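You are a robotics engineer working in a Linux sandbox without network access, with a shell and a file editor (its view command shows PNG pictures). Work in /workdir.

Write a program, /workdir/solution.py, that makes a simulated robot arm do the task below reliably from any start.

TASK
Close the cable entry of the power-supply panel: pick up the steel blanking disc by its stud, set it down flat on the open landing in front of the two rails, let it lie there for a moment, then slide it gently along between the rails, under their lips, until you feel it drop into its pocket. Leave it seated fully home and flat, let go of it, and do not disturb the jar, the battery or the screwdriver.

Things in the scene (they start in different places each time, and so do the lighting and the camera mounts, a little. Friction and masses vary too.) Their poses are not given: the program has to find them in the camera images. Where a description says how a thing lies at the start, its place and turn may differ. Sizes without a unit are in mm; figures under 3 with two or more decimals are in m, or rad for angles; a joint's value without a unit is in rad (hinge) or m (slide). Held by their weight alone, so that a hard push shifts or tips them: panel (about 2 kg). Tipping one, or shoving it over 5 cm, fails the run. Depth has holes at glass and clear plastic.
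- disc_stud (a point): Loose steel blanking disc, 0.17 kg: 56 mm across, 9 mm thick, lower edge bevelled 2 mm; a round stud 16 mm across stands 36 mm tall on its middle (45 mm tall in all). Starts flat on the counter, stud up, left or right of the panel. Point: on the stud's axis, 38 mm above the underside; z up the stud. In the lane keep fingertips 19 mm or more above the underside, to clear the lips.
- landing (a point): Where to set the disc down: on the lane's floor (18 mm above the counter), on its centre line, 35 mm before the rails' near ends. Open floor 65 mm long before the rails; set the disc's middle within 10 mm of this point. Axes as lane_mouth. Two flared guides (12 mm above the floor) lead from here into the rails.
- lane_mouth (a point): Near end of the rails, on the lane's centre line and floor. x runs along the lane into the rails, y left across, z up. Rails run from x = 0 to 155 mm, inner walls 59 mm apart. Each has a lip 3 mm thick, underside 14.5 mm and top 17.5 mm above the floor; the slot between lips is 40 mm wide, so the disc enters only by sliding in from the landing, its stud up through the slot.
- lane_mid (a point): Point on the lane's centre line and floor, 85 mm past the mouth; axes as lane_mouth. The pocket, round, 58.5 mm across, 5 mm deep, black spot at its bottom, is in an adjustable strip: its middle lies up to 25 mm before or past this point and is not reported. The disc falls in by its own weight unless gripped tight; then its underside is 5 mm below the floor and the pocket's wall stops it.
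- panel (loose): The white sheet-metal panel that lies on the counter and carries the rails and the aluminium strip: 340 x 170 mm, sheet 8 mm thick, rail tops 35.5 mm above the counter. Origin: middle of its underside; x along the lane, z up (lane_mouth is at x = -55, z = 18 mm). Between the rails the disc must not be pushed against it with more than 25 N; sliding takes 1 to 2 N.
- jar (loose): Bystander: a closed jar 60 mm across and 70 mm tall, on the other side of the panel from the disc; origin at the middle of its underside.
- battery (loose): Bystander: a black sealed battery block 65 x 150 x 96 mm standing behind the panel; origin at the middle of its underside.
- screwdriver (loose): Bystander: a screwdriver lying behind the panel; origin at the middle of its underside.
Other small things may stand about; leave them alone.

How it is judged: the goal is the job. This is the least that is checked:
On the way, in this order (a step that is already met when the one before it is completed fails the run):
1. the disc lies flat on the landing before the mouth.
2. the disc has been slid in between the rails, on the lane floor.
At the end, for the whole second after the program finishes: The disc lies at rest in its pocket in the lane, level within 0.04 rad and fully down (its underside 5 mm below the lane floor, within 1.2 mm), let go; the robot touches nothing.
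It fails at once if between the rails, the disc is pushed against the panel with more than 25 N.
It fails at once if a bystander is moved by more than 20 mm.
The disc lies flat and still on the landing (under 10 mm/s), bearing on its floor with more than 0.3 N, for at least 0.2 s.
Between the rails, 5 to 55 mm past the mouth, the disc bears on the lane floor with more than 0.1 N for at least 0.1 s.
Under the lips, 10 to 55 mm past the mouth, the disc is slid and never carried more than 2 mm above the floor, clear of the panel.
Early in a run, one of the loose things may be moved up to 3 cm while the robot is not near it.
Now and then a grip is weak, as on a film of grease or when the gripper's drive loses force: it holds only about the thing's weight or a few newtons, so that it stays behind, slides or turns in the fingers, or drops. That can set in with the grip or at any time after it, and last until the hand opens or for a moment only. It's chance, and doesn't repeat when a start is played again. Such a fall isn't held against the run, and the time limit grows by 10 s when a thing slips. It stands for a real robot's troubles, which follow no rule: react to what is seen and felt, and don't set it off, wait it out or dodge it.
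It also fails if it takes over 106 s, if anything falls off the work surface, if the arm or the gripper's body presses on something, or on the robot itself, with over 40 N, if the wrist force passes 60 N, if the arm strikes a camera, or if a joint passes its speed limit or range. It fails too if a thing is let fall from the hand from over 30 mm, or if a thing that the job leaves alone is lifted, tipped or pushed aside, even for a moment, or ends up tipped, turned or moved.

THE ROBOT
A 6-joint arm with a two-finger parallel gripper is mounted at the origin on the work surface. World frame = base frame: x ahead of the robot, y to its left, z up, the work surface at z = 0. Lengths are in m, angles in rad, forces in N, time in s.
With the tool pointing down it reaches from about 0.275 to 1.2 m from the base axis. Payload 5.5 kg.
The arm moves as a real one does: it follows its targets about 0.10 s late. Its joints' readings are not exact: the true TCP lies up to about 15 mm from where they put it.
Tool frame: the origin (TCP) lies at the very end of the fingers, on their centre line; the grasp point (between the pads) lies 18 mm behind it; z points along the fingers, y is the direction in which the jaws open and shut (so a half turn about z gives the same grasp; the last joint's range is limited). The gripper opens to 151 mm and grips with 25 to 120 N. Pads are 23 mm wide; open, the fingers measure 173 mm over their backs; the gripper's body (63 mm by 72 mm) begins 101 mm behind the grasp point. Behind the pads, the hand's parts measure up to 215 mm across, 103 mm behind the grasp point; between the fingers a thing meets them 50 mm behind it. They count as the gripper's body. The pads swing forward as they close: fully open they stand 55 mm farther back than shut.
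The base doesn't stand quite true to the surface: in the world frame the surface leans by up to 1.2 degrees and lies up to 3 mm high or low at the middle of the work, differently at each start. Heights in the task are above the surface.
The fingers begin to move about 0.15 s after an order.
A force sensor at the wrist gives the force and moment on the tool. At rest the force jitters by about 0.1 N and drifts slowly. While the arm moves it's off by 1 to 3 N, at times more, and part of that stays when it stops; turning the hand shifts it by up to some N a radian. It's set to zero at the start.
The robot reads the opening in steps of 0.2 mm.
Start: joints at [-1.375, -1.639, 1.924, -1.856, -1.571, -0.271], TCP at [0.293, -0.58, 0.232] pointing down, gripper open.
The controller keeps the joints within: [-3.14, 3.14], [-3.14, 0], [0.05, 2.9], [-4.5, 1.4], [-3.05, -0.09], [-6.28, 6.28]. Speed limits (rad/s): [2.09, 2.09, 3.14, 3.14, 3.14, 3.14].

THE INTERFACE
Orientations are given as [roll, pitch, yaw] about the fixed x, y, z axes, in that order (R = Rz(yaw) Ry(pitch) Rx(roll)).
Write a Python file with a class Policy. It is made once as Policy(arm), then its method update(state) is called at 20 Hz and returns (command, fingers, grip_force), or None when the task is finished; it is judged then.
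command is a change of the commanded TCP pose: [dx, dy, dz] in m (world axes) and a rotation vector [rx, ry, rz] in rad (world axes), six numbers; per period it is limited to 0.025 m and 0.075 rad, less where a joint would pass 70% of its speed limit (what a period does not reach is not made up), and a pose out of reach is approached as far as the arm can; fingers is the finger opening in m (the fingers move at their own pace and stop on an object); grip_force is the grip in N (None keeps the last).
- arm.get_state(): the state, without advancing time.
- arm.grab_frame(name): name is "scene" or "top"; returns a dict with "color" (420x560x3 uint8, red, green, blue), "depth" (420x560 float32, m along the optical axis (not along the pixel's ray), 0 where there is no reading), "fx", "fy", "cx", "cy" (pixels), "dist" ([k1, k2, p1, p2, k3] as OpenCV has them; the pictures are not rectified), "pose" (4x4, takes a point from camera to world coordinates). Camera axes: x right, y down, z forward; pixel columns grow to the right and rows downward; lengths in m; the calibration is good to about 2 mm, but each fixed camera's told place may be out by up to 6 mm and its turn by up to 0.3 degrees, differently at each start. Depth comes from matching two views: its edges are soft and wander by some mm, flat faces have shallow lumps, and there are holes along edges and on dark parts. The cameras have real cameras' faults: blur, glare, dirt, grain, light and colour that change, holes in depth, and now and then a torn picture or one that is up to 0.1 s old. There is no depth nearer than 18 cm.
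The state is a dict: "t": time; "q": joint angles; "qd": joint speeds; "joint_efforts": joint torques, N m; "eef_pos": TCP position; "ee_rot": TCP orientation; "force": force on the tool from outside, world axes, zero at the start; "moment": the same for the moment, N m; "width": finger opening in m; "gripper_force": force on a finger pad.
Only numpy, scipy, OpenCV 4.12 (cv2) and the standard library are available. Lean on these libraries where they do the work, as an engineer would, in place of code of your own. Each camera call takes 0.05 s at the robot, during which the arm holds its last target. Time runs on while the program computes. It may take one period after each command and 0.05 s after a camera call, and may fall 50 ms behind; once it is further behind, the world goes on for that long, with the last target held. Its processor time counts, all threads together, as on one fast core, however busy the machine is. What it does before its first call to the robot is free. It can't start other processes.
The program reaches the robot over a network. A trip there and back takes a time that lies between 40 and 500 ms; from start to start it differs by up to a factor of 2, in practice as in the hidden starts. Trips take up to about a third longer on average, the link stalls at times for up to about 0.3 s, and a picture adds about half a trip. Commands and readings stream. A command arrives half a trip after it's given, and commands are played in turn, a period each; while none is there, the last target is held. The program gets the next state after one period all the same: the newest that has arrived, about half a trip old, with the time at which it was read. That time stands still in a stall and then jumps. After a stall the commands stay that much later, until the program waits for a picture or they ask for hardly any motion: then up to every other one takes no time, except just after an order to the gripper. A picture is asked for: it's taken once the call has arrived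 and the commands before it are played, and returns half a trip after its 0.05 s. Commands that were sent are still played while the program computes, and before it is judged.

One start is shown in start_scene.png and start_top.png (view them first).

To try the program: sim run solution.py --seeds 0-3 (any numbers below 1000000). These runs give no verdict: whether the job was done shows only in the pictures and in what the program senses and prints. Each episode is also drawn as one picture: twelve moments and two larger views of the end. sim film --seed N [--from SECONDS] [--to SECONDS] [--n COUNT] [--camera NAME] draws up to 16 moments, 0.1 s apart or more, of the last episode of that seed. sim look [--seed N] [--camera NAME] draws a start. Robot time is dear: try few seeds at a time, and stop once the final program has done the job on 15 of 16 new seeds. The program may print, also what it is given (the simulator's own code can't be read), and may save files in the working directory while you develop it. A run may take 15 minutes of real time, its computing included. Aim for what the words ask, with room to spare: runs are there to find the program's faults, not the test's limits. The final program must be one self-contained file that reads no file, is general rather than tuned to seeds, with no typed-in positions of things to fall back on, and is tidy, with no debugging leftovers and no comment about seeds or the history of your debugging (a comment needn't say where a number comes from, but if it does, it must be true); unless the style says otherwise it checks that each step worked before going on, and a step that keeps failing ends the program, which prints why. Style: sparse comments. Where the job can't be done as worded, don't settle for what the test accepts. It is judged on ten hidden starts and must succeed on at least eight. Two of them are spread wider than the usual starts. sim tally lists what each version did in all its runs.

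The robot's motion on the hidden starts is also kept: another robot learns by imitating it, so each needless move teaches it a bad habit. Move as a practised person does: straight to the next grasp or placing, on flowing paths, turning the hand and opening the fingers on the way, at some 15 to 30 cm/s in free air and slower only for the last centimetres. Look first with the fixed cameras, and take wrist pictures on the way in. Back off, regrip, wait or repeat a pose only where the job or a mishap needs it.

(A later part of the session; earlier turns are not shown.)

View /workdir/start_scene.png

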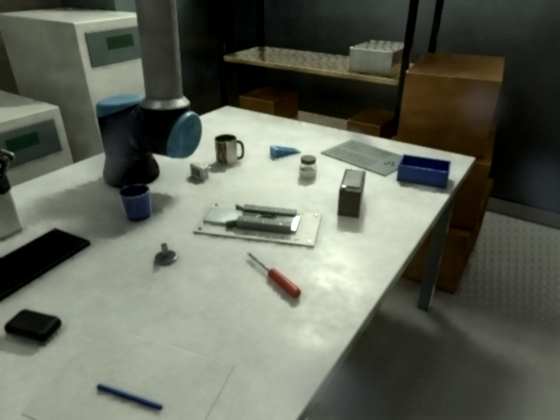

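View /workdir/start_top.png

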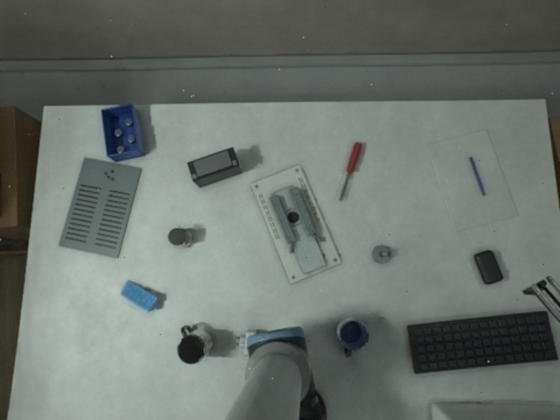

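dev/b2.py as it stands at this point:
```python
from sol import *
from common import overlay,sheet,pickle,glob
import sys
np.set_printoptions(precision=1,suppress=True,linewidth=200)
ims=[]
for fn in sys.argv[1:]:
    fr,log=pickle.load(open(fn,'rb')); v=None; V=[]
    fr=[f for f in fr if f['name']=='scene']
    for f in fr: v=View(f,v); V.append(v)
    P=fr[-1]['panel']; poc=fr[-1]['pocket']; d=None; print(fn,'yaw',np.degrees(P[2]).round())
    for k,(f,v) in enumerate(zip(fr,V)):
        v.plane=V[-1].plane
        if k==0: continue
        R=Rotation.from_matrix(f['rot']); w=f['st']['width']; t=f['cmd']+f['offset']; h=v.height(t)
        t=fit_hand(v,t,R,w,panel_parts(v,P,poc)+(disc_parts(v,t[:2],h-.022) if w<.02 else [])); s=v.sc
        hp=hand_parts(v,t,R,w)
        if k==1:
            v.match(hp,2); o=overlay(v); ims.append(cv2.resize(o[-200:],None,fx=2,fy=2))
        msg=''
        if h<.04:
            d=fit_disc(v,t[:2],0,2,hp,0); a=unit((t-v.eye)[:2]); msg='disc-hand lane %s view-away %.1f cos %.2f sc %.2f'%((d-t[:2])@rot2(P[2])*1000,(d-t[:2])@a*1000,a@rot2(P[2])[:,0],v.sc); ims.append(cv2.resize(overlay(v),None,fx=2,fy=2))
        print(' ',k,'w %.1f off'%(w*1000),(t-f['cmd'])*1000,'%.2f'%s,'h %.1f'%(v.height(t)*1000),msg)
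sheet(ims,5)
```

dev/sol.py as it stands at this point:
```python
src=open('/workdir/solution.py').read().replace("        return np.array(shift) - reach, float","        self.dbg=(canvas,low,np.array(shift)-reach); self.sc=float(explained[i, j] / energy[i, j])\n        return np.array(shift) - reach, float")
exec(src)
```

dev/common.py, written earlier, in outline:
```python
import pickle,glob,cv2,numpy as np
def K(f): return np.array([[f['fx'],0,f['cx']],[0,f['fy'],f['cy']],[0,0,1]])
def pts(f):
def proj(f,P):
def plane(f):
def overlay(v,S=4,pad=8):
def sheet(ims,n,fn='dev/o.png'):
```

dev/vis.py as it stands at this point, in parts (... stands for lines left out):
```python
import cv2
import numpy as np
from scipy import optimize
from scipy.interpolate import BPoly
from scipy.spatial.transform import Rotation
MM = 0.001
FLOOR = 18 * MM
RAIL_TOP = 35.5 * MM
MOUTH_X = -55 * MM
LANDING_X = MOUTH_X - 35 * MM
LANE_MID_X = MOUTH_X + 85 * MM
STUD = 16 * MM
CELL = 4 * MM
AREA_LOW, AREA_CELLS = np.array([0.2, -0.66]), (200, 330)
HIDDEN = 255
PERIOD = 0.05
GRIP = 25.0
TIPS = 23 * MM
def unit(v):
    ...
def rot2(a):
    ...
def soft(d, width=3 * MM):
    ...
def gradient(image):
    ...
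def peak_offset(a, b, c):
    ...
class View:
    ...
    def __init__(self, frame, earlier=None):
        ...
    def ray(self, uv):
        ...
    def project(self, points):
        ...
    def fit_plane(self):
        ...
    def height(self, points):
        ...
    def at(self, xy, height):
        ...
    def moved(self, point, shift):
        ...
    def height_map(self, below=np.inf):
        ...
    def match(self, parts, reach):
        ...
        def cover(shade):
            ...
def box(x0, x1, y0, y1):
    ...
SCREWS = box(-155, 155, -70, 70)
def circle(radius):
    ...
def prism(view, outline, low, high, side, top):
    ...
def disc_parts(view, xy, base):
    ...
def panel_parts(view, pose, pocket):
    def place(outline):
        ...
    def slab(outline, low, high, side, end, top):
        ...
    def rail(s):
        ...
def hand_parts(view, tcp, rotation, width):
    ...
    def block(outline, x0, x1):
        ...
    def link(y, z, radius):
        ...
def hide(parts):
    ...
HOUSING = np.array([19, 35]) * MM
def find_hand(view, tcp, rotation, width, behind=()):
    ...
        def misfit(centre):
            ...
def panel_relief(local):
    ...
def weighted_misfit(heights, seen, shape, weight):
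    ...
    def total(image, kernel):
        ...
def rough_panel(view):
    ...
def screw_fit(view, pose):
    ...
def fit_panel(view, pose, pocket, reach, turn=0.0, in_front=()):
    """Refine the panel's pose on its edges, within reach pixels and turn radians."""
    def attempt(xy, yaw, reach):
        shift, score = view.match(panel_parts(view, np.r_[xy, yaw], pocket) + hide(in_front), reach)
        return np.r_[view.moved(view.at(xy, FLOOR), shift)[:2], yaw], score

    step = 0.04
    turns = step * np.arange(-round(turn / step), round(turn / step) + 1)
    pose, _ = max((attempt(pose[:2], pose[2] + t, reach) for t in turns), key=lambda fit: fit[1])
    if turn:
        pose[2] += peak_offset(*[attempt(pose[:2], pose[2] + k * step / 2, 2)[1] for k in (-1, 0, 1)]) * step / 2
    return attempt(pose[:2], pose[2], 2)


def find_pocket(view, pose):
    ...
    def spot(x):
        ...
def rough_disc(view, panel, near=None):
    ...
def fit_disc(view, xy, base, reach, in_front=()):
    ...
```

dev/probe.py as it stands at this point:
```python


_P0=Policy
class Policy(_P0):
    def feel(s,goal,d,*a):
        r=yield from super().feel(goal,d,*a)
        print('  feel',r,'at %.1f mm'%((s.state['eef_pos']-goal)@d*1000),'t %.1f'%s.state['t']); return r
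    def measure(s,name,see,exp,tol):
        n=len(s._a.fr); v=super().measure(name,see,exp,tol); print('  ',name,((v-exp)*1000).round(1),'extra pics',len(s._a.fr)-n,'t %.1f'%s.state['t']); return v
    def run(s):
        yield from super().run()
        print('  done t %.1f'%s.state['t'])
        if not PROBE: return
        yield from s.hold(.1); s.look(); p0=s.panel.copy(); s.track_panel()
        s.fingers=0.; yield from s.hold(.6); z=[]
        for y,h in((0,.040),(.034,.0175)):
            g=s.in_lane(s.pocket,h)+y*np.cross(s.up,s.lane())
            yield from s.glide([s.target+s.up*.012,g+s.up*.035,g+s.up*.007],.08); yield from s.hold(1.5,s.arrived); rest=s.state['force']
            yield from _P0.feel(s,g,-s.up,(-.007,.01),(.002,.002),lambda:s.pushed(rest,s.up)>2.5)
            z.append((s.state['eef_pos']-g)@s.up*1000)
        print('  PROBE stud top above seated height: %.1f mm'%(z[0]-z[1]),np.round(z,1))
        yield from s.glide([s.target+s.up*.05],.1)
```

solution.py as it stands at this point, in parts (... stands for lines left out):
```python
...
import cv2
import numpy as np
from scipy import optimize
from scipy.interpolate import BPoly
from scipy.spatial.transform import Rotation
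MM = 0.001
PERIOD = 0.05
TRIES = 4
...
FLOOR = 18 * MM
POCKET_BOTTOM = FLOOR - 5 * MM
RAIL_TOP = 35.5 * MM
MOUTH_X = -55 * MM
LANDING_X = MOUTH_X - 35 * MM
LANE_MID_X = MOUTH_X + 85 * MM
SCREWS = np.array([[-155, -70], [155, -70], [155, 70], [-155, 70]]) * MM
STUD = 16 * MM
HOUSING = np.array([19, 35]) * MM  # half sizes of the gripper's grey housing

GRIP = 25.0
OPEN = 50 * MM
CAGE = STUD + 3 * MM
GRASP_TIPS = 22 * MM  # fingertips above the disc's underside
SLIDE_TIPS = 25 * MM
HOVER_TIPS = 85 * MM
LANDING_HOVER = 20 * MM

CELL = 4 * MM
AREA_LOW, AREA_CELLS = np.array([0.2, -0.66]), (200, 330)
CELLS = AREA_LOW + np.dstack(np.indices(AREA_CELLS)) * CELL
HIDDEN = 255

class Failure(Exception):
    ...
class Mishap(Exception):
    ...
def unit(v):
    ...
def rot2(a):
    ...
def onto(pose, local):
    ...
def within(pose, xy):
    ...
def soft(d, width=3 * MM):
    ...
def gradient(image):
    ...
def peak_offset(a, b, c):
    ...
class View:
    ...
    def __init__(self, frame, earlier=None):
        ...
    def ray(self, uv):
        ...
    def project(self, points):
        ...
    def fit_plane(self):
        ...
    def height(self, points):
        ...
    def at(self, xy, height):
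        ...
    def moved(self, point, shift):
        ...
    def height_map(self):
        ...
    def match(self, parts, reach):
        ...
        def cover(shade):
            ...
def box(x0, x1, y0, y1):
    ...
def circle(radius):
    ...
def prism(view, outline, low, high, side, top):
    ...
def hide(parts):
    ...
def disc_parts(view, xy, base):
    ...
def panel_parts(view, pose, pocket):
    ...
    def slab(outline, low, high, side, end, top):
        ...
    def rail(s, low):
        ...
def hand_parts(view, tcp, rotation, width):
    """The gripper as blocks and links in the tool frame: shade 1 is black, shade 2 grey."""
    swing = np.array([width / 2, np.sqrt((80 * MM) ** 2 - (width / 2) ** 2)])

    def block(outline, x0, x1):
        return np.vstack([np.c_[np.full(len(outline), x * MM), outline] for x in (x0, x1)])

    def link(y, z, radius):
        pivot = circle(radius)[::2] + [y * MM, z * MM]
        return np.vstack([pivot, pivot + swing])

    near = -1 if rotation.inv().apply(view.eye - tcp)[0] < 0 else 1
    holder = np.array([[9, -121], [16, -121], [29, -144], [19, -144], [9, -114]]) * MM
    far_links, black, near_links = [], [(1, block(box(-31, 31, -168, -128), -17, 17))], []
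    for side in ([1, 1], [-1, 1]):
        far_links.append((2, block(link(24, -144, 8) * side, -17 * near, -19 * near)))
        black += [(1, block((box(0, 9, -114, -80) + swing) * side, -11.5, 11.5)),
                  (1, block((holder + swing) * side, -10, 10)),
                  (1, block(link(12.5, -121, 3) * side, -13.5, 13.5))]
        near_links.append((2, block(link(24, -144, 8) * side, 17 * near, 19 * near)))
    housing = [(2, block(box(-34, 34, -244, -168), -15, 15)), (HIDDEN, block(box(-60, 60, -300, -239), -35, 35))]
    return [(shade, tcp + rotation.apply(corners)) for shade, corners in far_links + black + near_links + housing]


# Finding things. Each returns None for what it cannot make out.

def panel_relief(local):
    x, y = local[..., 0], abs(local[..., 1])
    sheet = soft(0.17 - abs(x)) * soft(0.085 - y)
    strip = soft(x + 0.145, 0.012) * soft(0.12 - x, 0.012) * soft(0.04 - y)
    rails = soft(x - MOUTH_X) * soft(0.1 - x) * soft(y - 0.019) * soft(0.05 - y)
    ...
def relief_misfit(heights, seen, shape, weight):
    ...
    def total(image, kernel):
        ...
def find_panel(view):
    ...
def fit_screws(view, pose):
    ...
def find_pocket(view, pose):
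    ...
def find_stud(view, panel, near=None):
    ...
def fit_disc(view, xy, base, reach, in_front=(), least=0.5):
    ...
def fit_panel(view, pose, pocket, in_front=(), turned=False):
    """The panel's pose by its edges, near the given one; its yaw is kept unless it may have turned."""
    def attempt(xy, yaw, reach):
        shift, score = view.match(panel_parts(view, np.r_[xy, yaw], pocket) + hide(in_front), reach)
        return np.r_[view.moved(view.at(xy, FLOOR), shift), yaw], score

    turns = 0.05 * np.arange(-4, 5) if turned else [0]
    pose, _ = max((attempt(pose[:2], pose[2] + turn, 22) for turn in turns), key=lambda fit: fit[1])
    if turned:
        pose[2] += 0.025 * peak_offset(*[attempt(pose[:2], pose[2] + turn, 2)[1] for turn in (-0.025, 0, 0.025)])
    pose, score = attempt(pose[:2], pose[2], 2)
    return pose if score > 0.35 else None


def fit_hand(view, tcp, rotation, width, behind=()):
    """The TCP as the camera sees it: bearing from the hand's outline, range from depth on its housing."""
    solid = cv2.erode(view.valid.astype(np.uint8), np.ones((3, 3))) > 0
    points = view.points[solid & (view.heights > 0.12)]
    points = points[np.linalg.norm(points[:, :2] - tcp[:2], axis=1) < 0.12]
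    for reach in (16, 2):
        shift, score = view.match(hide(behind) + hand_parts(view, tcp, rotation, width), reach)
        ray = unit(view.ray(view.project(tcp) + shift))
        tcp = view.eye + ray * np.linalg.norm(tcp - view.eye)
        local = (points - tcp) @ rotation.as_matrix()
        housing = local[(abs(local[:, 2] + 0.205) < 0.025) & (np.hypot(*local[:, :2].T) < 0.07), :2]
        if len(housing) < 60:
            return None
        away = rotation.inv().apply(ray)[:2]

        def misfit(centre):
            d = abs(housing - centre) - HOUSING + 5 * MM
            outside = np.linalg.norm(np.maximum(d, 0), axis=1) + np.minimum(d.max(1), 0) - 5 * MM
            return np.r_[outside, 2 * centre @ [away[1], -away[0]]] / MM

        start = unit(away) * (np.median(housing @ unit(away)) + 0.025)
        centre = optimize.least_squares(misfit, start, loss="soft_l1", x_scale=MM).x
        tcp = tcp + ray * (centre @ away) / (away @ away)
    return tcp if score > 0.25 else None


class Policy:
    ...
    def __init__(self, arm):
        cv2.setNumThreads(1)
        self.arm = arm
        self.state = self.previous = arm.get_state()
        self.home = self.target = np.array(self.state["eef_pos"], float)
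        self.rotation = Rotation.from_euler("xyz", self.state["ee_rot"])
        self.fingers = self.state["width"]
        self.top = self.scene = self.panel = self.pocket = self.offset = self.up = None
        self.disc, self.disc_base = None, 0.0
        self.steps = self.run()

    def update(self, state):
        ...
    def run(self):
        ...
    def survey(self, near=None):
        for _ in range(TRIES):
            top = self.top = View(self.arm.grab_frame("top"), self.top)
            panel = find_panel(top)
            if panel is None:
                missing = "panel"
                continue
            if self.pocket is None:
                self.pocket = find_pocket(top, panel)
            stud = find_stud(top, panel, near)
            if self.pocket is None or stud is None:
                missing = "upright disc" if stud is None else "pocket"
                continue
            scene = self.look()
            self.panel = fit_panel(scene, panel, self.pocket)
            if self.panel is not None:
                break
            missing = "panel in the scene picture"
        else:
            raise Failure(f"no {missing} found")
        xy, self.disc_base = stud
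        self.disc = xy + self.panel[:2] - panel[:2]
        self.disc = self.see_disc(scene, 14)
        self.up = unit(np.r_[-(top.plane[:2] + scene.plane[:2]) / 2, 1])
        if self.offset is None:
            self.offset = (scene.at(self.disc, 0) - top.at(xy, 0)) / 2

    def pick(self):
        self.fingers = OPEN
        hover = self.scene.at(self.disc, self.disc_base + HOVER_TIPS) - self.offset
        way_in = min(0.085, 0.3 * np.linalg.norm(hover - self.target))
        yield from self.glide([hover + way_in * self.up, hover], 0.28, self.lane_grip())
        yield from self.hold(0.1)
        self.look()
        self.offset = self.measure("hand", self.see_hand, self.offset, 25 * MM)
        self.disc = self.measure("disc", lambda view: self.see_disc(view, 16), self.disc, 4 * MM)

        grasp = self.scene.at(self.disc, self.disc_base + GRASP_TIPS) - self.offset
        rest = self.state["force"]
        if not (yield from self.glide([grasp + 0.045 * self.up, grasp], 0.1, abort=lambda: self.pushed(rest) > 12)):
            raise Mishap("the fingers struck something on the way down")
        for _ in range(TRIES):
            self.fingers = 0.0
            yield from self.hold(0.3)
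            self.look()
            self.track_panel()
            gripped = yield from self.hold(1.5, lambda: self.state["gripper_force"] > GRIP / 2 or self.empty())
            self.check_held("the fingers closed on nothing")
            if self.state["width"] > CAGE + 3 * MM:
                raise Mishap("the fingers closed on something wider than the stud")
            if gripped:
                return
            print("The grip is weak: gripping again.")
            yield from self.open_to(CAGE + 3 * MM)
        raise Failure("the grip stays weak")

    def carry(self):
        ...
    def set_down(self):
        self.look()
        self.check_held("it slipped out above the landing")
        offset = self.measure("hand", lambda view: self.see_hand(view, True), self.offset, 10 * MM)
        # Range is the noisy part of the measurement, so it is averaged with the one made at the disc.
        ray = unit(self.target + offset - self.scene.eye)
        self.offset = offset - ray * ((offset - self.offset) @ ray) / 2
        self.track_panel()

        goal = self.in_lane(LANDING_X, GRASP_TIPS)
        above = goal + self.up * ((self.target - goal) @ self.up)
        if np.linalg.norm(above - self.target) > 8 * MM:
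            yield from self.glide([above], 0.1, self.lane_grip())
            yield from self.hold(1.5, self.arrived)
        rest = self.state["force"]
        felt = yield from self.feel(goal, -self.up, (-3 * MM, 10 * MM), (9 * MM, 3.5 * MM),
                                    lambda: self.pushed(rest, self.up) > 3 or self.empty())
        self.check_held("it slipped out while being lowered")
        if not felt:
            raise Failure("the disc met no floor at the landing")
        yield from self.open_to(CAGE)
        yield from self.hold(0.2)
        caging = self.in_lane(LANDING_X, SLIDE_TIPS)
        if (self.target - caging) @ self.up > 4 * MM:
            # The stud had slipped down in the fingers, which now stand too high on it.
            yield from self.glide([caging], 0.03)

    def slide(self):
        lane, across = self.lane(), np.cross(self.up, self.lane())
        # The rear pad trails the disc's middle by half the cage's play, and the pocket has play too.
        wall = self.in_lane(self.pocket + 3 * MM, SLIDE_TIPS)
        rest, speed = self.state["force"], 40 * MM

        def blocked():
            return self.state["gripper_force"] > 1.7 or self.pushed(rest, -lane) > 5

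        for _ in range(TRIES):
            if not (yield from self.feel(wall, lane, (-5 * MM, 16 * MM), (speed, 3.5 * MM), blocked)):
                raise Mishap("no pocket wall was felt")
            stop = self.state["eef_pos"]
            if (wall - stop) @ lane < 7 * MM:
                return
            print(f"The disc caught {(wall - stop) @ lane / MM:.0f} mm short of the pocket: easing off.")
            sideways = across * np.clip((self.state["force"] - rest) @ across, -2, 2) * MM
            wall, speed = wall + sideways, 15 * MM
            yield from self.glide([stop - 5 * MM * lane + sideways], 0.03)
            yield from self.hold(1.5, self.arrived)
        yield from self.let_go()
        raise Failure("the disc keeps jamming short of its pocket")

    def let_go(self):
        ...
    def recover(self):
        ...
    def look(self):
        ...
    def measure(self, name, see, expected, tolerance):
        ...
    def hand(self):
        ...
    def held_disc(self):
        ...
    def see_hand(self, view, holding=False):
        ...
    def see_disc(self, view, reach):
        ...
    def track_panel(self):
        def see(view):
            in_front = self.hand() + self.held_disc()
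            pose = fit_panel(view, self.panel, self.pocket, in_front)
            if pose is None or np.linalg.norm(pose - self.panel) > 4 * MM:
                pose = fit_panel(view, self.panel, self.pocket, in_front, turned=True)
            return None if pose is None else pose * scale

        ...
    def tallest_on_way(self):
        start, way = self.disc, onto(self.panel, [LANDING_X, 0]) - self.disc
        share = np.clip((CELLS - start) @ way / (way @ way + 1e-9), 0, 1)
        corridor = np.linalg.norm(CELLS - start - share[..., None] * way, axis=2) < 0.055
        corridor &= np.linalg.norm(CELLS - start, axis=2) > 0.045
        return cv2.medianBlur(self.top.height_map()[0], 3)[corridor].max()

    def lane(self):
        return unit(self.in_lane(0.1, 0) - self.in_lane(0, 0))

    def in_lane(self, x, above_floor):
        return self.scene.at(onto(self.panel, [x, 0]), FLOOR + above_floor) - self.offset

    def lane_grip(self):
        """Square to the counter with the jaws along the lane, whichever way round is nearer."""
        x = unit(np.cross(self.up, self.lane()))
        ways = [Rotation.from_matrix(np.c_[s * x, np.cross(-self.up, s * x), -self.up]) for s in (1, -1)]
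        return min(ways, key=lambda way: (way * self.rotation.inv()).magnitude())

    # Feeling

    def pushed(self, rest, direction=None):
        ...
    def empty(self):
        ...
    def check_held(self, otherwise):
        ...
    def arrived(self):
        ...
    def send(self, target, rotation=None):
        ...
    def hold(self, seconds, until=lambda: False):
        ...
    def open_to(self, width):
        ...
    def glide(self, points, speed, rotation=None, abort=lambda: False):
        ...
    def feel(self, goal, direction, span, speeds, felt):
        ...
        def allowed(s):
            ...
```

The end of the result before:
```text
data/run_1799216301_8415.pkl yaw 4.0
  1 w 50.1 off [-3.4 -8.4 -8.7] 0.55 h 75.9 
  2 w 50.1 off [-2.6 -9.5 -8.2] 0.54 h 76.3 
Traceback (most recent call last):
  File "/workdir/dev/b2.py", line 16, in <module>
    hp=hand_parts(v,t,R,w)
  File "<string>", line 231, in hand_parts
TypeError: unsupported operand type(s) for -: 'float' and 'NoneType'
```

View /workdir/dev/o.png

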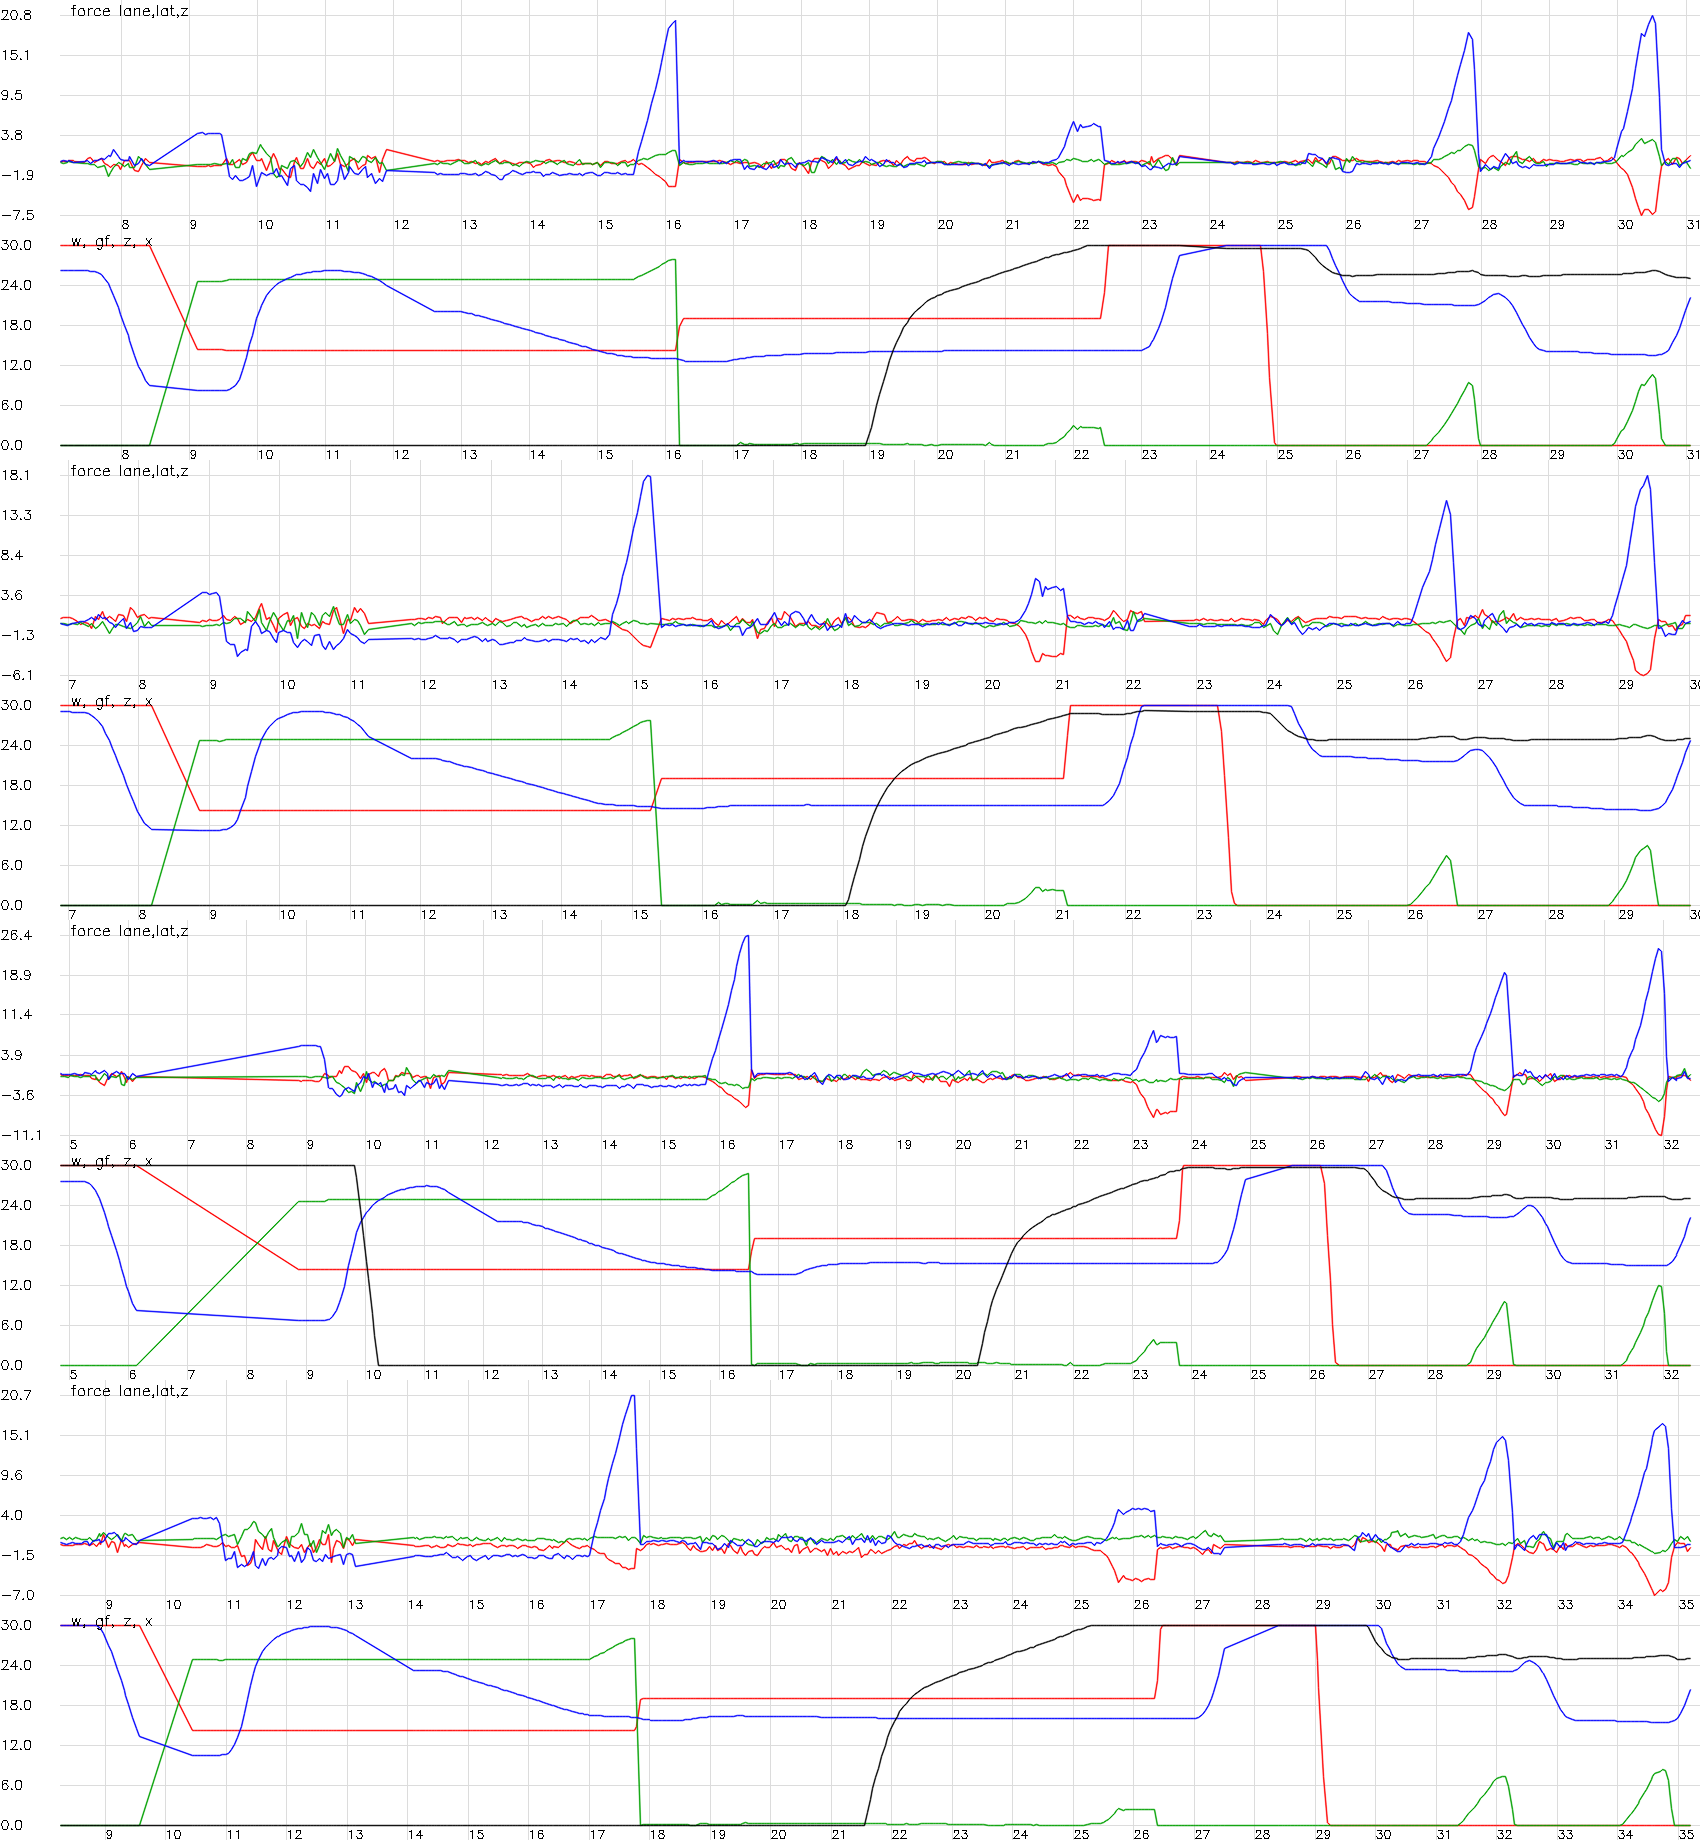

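```bash
cd /workdir; sed -i "s/; s=v.sc$/; s=v.sc\n        if t is None: print('  NONE',k,s,w); ims.append(overlay(v)); continue/" dev/b2.py; python3 dev/b2.py data/run_*
```

View /workdir/dev/o.png

```text
data/run_1799216301_8415.pkl yaw 4.0
  1 w 50.1 off [-3.4 -8.4 -8.7] 0.55 h 75.9 
  2 w 50.1 off [-2.6 -9.5 -8.2] 0.54 h 76.3 
  NONE 3 0.20910470795609992 0.014342
  4 w 14.1 off [-5.1 -2.7 -6.5] 0.71 h 62.2 
  5 w 34.9 off [-4.4 -4.4 -7.2] 0.78 h 101.4 
data/run_1799216301_8419.pkl yaw -10.0
  1 w 50.1 off [-5.9 -7.5 -6.2] 0.55 h 75.2 
  2 w 50.1 off [-5.5 -7.7 -6.3] 0.56 h 75.2 
  3 w 14.1 off [-7.6 -4.2 -7.8] 0.36 h 20.4 disc-hand lane [  5.8 -11.6] view-away -12.6 cos -0.65 sc 0.29
  4 w 14.1 off [-4.9 -6.3 -1.9] 0.46 h 64.4 
  5 w 34.9 off [-4.1 -7.9 -3.3] 0.82 h 102.1 
data/run_1799216305_8414.pkl yaw -19.0
  1 w 50.1 off [-6.6  2.4 -4.4] 0.54 h 84.8 
  2 w 14.3 off [-7.4  3.2 -4.2] 0.50 h 22.1 disc-hand lane [ 1.8 -0.2] view-away -1.7 cos -0.92 sc 0.71
  3 w 14.3 off [-6.2  2.  -4. ] 0.64 h 22.4 disc-hand lane [-2.9  0.5] view-away 2.8 cos -0.92 sc 0.74
  4 w 14.3 off [-6.8  0.9 -2.6] 0.55 h 61.8 
  5 w 34.9 off [-6.4  0.6 -3.9] 0.59 h 102.2 
data/run_1799216310_8417.pkl yaw -19.0
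  1 w 50.1 off [ -3.2 -14.4   3. ] 0.52 h 82.6 
  2 w 50.1 off [ -2.2 -15.6   3.3] 0.53 h 82.8 
  3 w 14.1 off [ -1.5 -16.9   4.9] 0.34 h 24.2 disc-hand lane [-4.   3.1] view-away 5.1 cos -0.76 sc 0.82
  4 w 14.1 off [ -2.9 -13.4   6.1] 0.54 h 63.2 
  5 w 34.9 off [ -3.3 -13.5   4.2] 0.65 h 101.3
```

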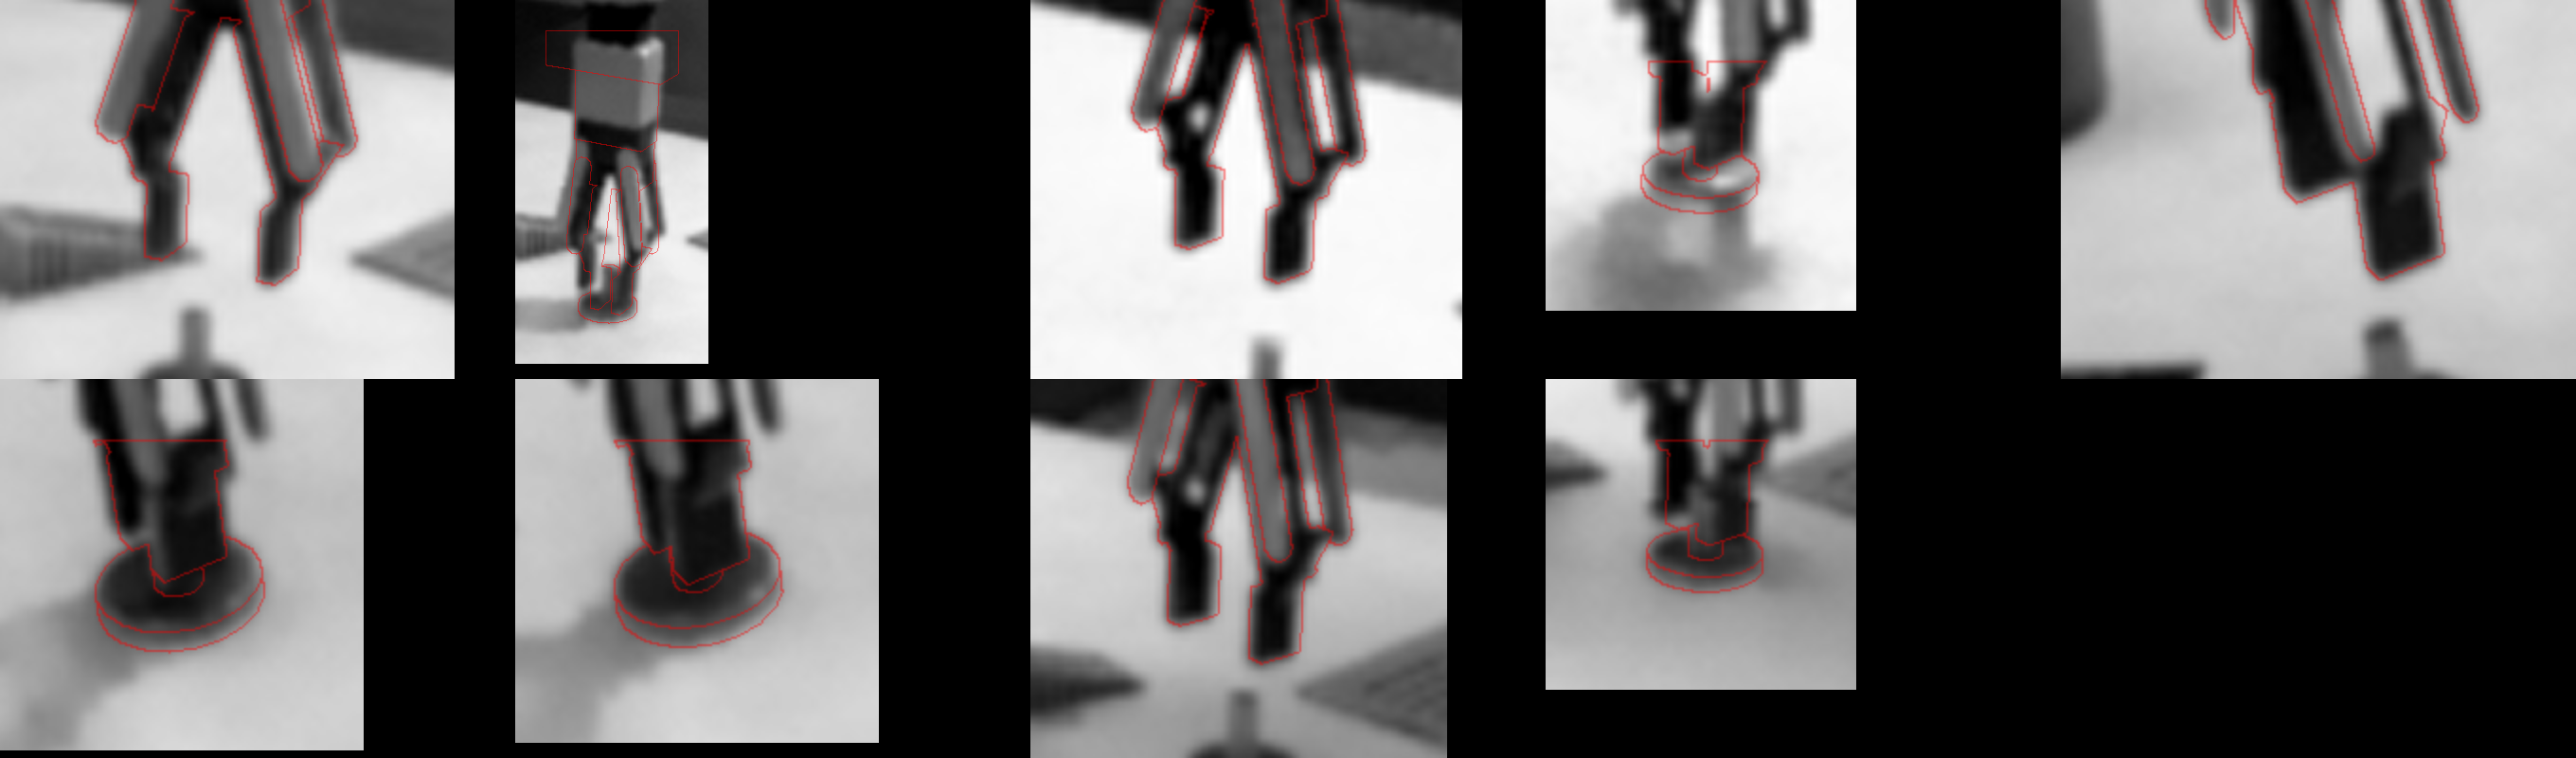

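```bash
cd /workdir; cat > dev/b3.py <<'E'
from sol import *
from common import pickle,glob
np.set_printoptions(precision=2,suppress=True,linewidth=200)
for fn in sorted(glob.glob('data/old/run*')+glob.glob('data/run*')):
    fr,log=pickle.load(open(fn,'rb')); top=View(fr[0]); v=None
    for f in fr[1:]: v=View(f,v)
    i=next(i for i,l in enumerate(log) if l[2]==0); g=log[i][1]
    j=next(j for j in range(i,len(log)) if log[j][2]>0)
    while log[j][0]['force'][2]>0: j-=1
    c=log[j][0]['eef_pos']; d=c-g
    e=[(d[2]-FLOOR-d[:2]@p[:2])*1000 for p in (v.plane,top.plane,(v.plane+top.plane)/2)]
    P=fr[-1]['panel']; sc=[v.match(panel_parts(v,P+[0,0,a],fr[-1]['pocket']),5)[1] for a in(-.08,-.04,-.02,0,.02,.04,.08)]
    print('early by (scene,top,avg plane)',np.array(e),'r',np.hypot(*g[:2]).round(2),np.hypot(*c[:2]).round(2),'score/yaw',np.array(sc))
E
python3 dev/b3.py
```

```text
early by (scene,top,avg plane) [ 0.68 -0.31  0.19] r 0.57 0.57 score/yaw [0.29 0.49 0.61 0.67 0.62 0.51 0.31]
early by (scene,top,avg plane) [ 0.52 -0.26  0.13] r 0.7 0.57 score/yaw [0.19 0.34 0.46 0.57 0.52 0.38 0.22]
early by (scene,top,avg plane) [-0.74 -1.99 -1.37] r 0.6 0.49 score/yaw [0.26 0.43 0.57 0.66 0.61 0.48 0.29]
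early by (scene,top,avg plane) [-1.   -0.07 -0.54] r 0.58 0.47 score/yaw [0.25 0.42 0.56 0.64 0.62 0.5  0.31]
early by (scene,top,avg plane) [-1.61 -0.07 -0.84] r 0.57 0.51 score/yaw [0.24 0.4  0.52 0.59 0.56 0.44 0.28]
early by (scene,top,avg plane) [-0.36  0.89  0.27] r 0.66 0.58 score/yaw [0.25 0.39 0.49 0.59 0.57 0.47 0.33]
```

```bash
cd /workdir; python3 - <<'E'
s=open('solution.py').read()
def R(a,b):
    global s
    assert s.count(a)==1,a; s=s.replace(a,b)
def rep(a,b,new):
    global s
    i=s.index(a); j=s.index(b,i+1); s=s[:i]+new+s[j:]
R("HOUSING = np.array([19, 35]) * MM  # half sizes of the gripper's grey housing\n","HOUSING = np.array([21, 37]) * MM  # half sizes of the gripper's grey housing as depth shows it\nTIP_REACH = 3 * MM  # the pads touch this far beyond their drawn ends\n")
R("GRASP_TIPS = 22 * MM","GRASP_TIPS = 20 * MM"); R("SLIDE_TIPS = 25 * MM","SLIDE_TIPS = 24 * MM"); R("HOVER_TIPS = 85 * MM","HOVER_TIPS = 80 * MM"); R("LANDING_HOVER = 20 * MM","LANDING_HOVER = 18 * MM")
R("    return [(shade, tcp + rotation.apply(corners)) for shade, corners in far_links + black + near_links + housing]",
"    return [(shade, tcp + rotation.apply(corners - [0, 0, TIP_REACH]))\n            for shade, corners in far_links + black + near_links + housing]")
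R("local[:, 2] + 0.205","local[:, 2] + 0.208")
R('''    """The panel's pose by its edges, near the given one; its yaw is kept unless it may have turned."""''','''    """The panel's pose by its edges, near the given one, and the fit's score. Yaw is kept unless turned."""''')
R('''    pose, score = attempt(pose[:2], pose[2], 2)
    return pose if score > 0.35 else None
''','''    return attempt(pose[:2], pose[2], 2)
''')
R("# Finding things. Each returns None for what it cannot make out.","# Finding things. None stands for what cannot be made out.")
R('''            self.panel = fit_panel(scene, panel, self.pocket)
            if self.panel is not None:
                break
''','''            self.panel, self.panel_score = fit_panel(scene, panel, self.pocket)
            if self.panel_score > 0.35:
                break
''')
R('''        self.top = self.scene = self.panel = self.pocket = self.offset = self.up = None
        self.disc, self.disc_base = None, 0.0
''','''        self.top = self.scene = self.offset = None
        self.up = self.counter = None  # the counter's normal, and its level along it in the arm's readings
        self.panel = self.panel_score = self.pocket = self.disc = self.disc_base = None
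''')
R('''        grasp = self.scene.at(self.disc, self.disc_base + GRASP_TIPS) - self.offset
''','''        grasp = self.scene.at(self.disc, self.disc_base + GRASP_TIPS) - self.offset
        self.counter = grasp @ self.up - self.disc_base - GRASP_TIPS
''')
R('''        felt = yield from self.feel(goal, -self.up, (-3 * MM, 10 * MM), (9 * MM, 3.5 * MM),
                                    lambda: self.pushed(rest, self.up) > 3 or self.empty())''','''        doubt = 8 * MM if self.disc_base > MM else MM
        felt = yield from self.feel(goal, -self.up, (-doubt, doubt + 7 * MM), (7 * MM, 2.2 * MM),
                                    lambda: self.pushed(rest, self.up) > 2.5 or self.empty())''')
R('''            pose = fit_panel(view, self.panel, self.pocket, in_front)
            if pose is None or np.linalg.norm(pose - self.panel) > 4 * MM:
                pose = fit_panel(view, self.panel, self.pocket, in_front, turned=True)
            return None if pose is None else pose * scale
''','''            pose, score = fit_panel(view, self.panel, self.pocket, in_front)
            if score < 0.8 * self.panel_score:
                pose, score = fit_panel(view, self.panel, self.pocket, in_front, turned=True)
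            return pose * scale if score > 0.3 else None
''')
rep("    def lane(self):","    def lane_grip",'''    def lane(self):
        heading = np.r_[np.cos(self.panel[2]), np.sin(self.panel[2]), 0]
        return unit(heading - self.up * (heading @ self.up))

    def in_lane(self, x, above_floor):
        """The arm's target over the lane. Its height goes by the grasp, where the disc stood on firm ground."""
        point = self.scene.at(onto(self.panel, [x, 0]), FLOOR + above_floor) - self.offset
        return point + self.up * (self.counter + FLOOR + above_floor - point @ self.up)

''')
R("(-5 * MM, 16 * MM), (speed, 3.5 * MM)","(-4 * MM, 16 * MM), (speed, 3.5 * MM)")
open('solution.py','w').write(s)
E
cat > dev/inject.py <<'E'


_P1=Policy
class Policy(_P1):
    _n=0; _done=False; _carry=False
    def carry(s):
        s._carry=True; s._g=s.target.copy()
        try: yield from super().carry()
        finally: s._carry=False
    def glide(s,points,speed,*a,**k):
        if MODE=='high' and speed==0.1 and len(points)==2: points=[points[0],points[1]+.013*s.up]
        return (yield from super().glide(points,speed,*a,**k))
    def send(s,*a):
        c,f,g=super().send(*a)
        if s._carry and not s._done:
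            L=s.in_lane(LANDING_X,0); d=np.linalg.norm((s.target-L)[:2])
            if MODE=='stay' or (MODE=='mid' and d<.24) or (MODE=='edge' and d<.115) or (MODE=='strip' and d<.07) or (MODE=='late' and d<.02):
                s._done=True; s._n=12 if MODE=='stay' else 5; print('  inject',MODE)
        if s._n>0: s._n-=1; f=.0175
        return c,f,g
    def recover(s):
        yield from super().recover(); print('  refound',within(s.panel,s.disc)*1000,s.disc_base,'t %.1f'%s.state['t'])
E
cat > dev/mk.sh <<'E'
(cat solution.py; echo "PROBE=$1; MODE='$2'"; cat dev/probe.py; [ -n "$2" ] && cat dev/inject.py; cat dev/wrap.py) > dev/t$2.py
E
sed -i 's/g+s.up\*.007\]/g+s.up*.006]/; s/(.002,.002)/(.0025,.0025)/' dev/probe.py
mv data/run_* data/old; sh dev/mk.sh 1 stay;  sh dev/mk.sh 1 mid; sh dev/mk.sh 1 edge; sh dev/mk.sh 1 high
sim run dev/tstay.py --seeds 6; sim run dev/tmid.py --seeds 7; sim run dev/tedge.py --seeds 8; sim run dev/thigh.py --seeds 9
```

```text
seed 6: ran (41.33 s, 1.11 s of it while the program computed)
  peaks (forces smoothed over 0.04 s; joint_speed as a share of its limit): {'wrist_N': 23.61, 'joint_speed': 0.25}
  printed:
       hand [-3.1 -1.1 -5.7] extra pics 0 t 4.2
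       disc [-0.6  0.3] extra pics 0 t 4.2
       panel [-0.6  0.8  0. ] extra pics 0 t 6.1
      inject stay
    Fetching the disc again: it slipped out on the way
      refound [ -46.9837 -398.7523] 0.0 t 9.3
       hand [-1.6  1.3 -0.9] extra pics 0 t 11.5
       disc [-0.6  0.2] extra pics 0 t 11.5
       panel [-0.2  0.3  0. ] extra pics 0 t 13.6
       hand [-0.8 -3.4  3.2] extra pics 0 t 17.0
       panel [ 0.1 -0.2  0. ] extra pics 0 t 17.0
      feel True at 0.4 mm t 20.8
      feel True at -0.9 mm t 27.3
    The disc is seated in its pocket.
      done t 28.8
       panel [0.6 0.5 0. ] extra pics 0 t 29.5
      PROBE stud top above seated height: -0.1 mm [0.1 0.1]
    /workdir/data/run_1799216533_12498.pkl
seed 6 drawn, picture: /workdir/pics/film_15_6.png
1 run
seed 7: ran (41.83 s, 1.07 s of it while the program computed)
  peaks (forces smoothed over 0.04 s; joint_speed as a share of its limit): {'wrist_N': 23.99, 'joint_speed': 0.26}
  printed:
       hand [-7.7  2.6 -7.5] extra pics 0 t 4.8
       disc [ 0.2 -0.2] extra pics 0 t 4.8
       panel [23.9  7.2  0. ] extra pics 1 t 7.6
      inject mid
    Fetching the disc again: it slipped out on the way
      refound [ -35.0686 -199.8335] 0.0 t 11.4
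       hand [ 1.3 -1.1  0.8] extra pics 0 t 13.5
       disc [ 0.2 -0.2] extra pics 0 t 13.5
       panel [-0.2  0.2  0. ] extra pics 0 t 15.7
       hand [ 1.2 -1.3  1. ] extra pics 0 t 18.3
       panel [-0. -0.  0.] extra pics 0 t 18.3
      feel True at -0.2 mm t 22.0
      feel True at -1.0 mm t 27.8
    The disc is seated in its pocket.
      done t 29.5
       panel [ 1.1 -0.2  0. ] extra pics 0 t 30.3
      PROBE stud top above seated height: -0.1 mm [1.2 1.3]
    /workdir/data/run_1799216599_13566.pkl
seed 7 drawn, picture: /workdir/pics/film_16_7.png
1 run
seed 8: ran (54.08 s, 1.66 s of it while the program computed)
  peaks (forces smoothed over 0.04 s; joint_speed as a share of its limit): {'wrist_N': 26.2, 'joint_speed': 0.33}
  printed:
       hand [-4.7 -3.3 -9.7] extra pics 0 t 6.5
       disc [16.9  4.7] extra pics 1 t 7.3
       panel [ 0.4 -0.1  0. ] extra pics 0 t 9.3
      inject edge
    Fetching the disc again: it slipped out on the way
      refound [-39.8992 102.306 ] 0.00015761912034285676 t 18.7
       hand [ 1.2 -1.2  1.2] extra pics 0 t 23.1
       disc [0. 0.] extra pics 0 t 23.1
       panel [0.1 0.3 0. ] extra pics 0 t 25.3
       hand [0.1 0.6 1.9] extra pics 0 t 27.6
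       panel [-0.  -0.2  0. ] extra pics 0 t 27.6
      feel True at 0.7 mm t 31.7
      feel True at -0.1 mm t 38.5
    The disc is seated in its pocket.
      done t 40.1
       panel [1.4 0.1 0. ] extra pics 0 t 41.0
      PROBE stud top above seated height: -0.1 mm [-0.8 -0.8]
    /workdir/data/run_1799216681_14721.pkl
seed 8 drawn, picture: /workdir/pics/film_17_8.png
1 run
seed 9: ran (32.04 s, 1.27 s of it while the program computed)
  peaks (forces smoothed over 0.04 s; joint_speed as a share of its limit): {'wrist_N': 42.82, 'joint_speed': 0.21}
  printed:
       hand [-4.3  1.5 -6.9] extra pics 0 t 4.4
       disc [-12.9  20.1] extra pics 1 t 4.9
       panel [ 0.5 -0.4  0. ] extra pics 0 t 6.7
       hand [-0.1 -0.7  1.2] extra pics 0 t 9.6
       panel [0.1 0.2 0. ] extra pics 0 t 9.6
      feel True at -11.6 mm t 11.1
      feel True at -0.3 mm t 17.9
    The disc is seated in its pocket.
      done t 19.4
       panel [ 0.8 -0.2  0. ] extra pics 0 t 20.0
      PROBE stud top above seated height: 0.1 mm [-0.3 -0.4]
    /workdir/data/run_1799216731_15929.pkl
seed 9 drawn, picture: /workdir/pics/film_18_9.png
1 run
```

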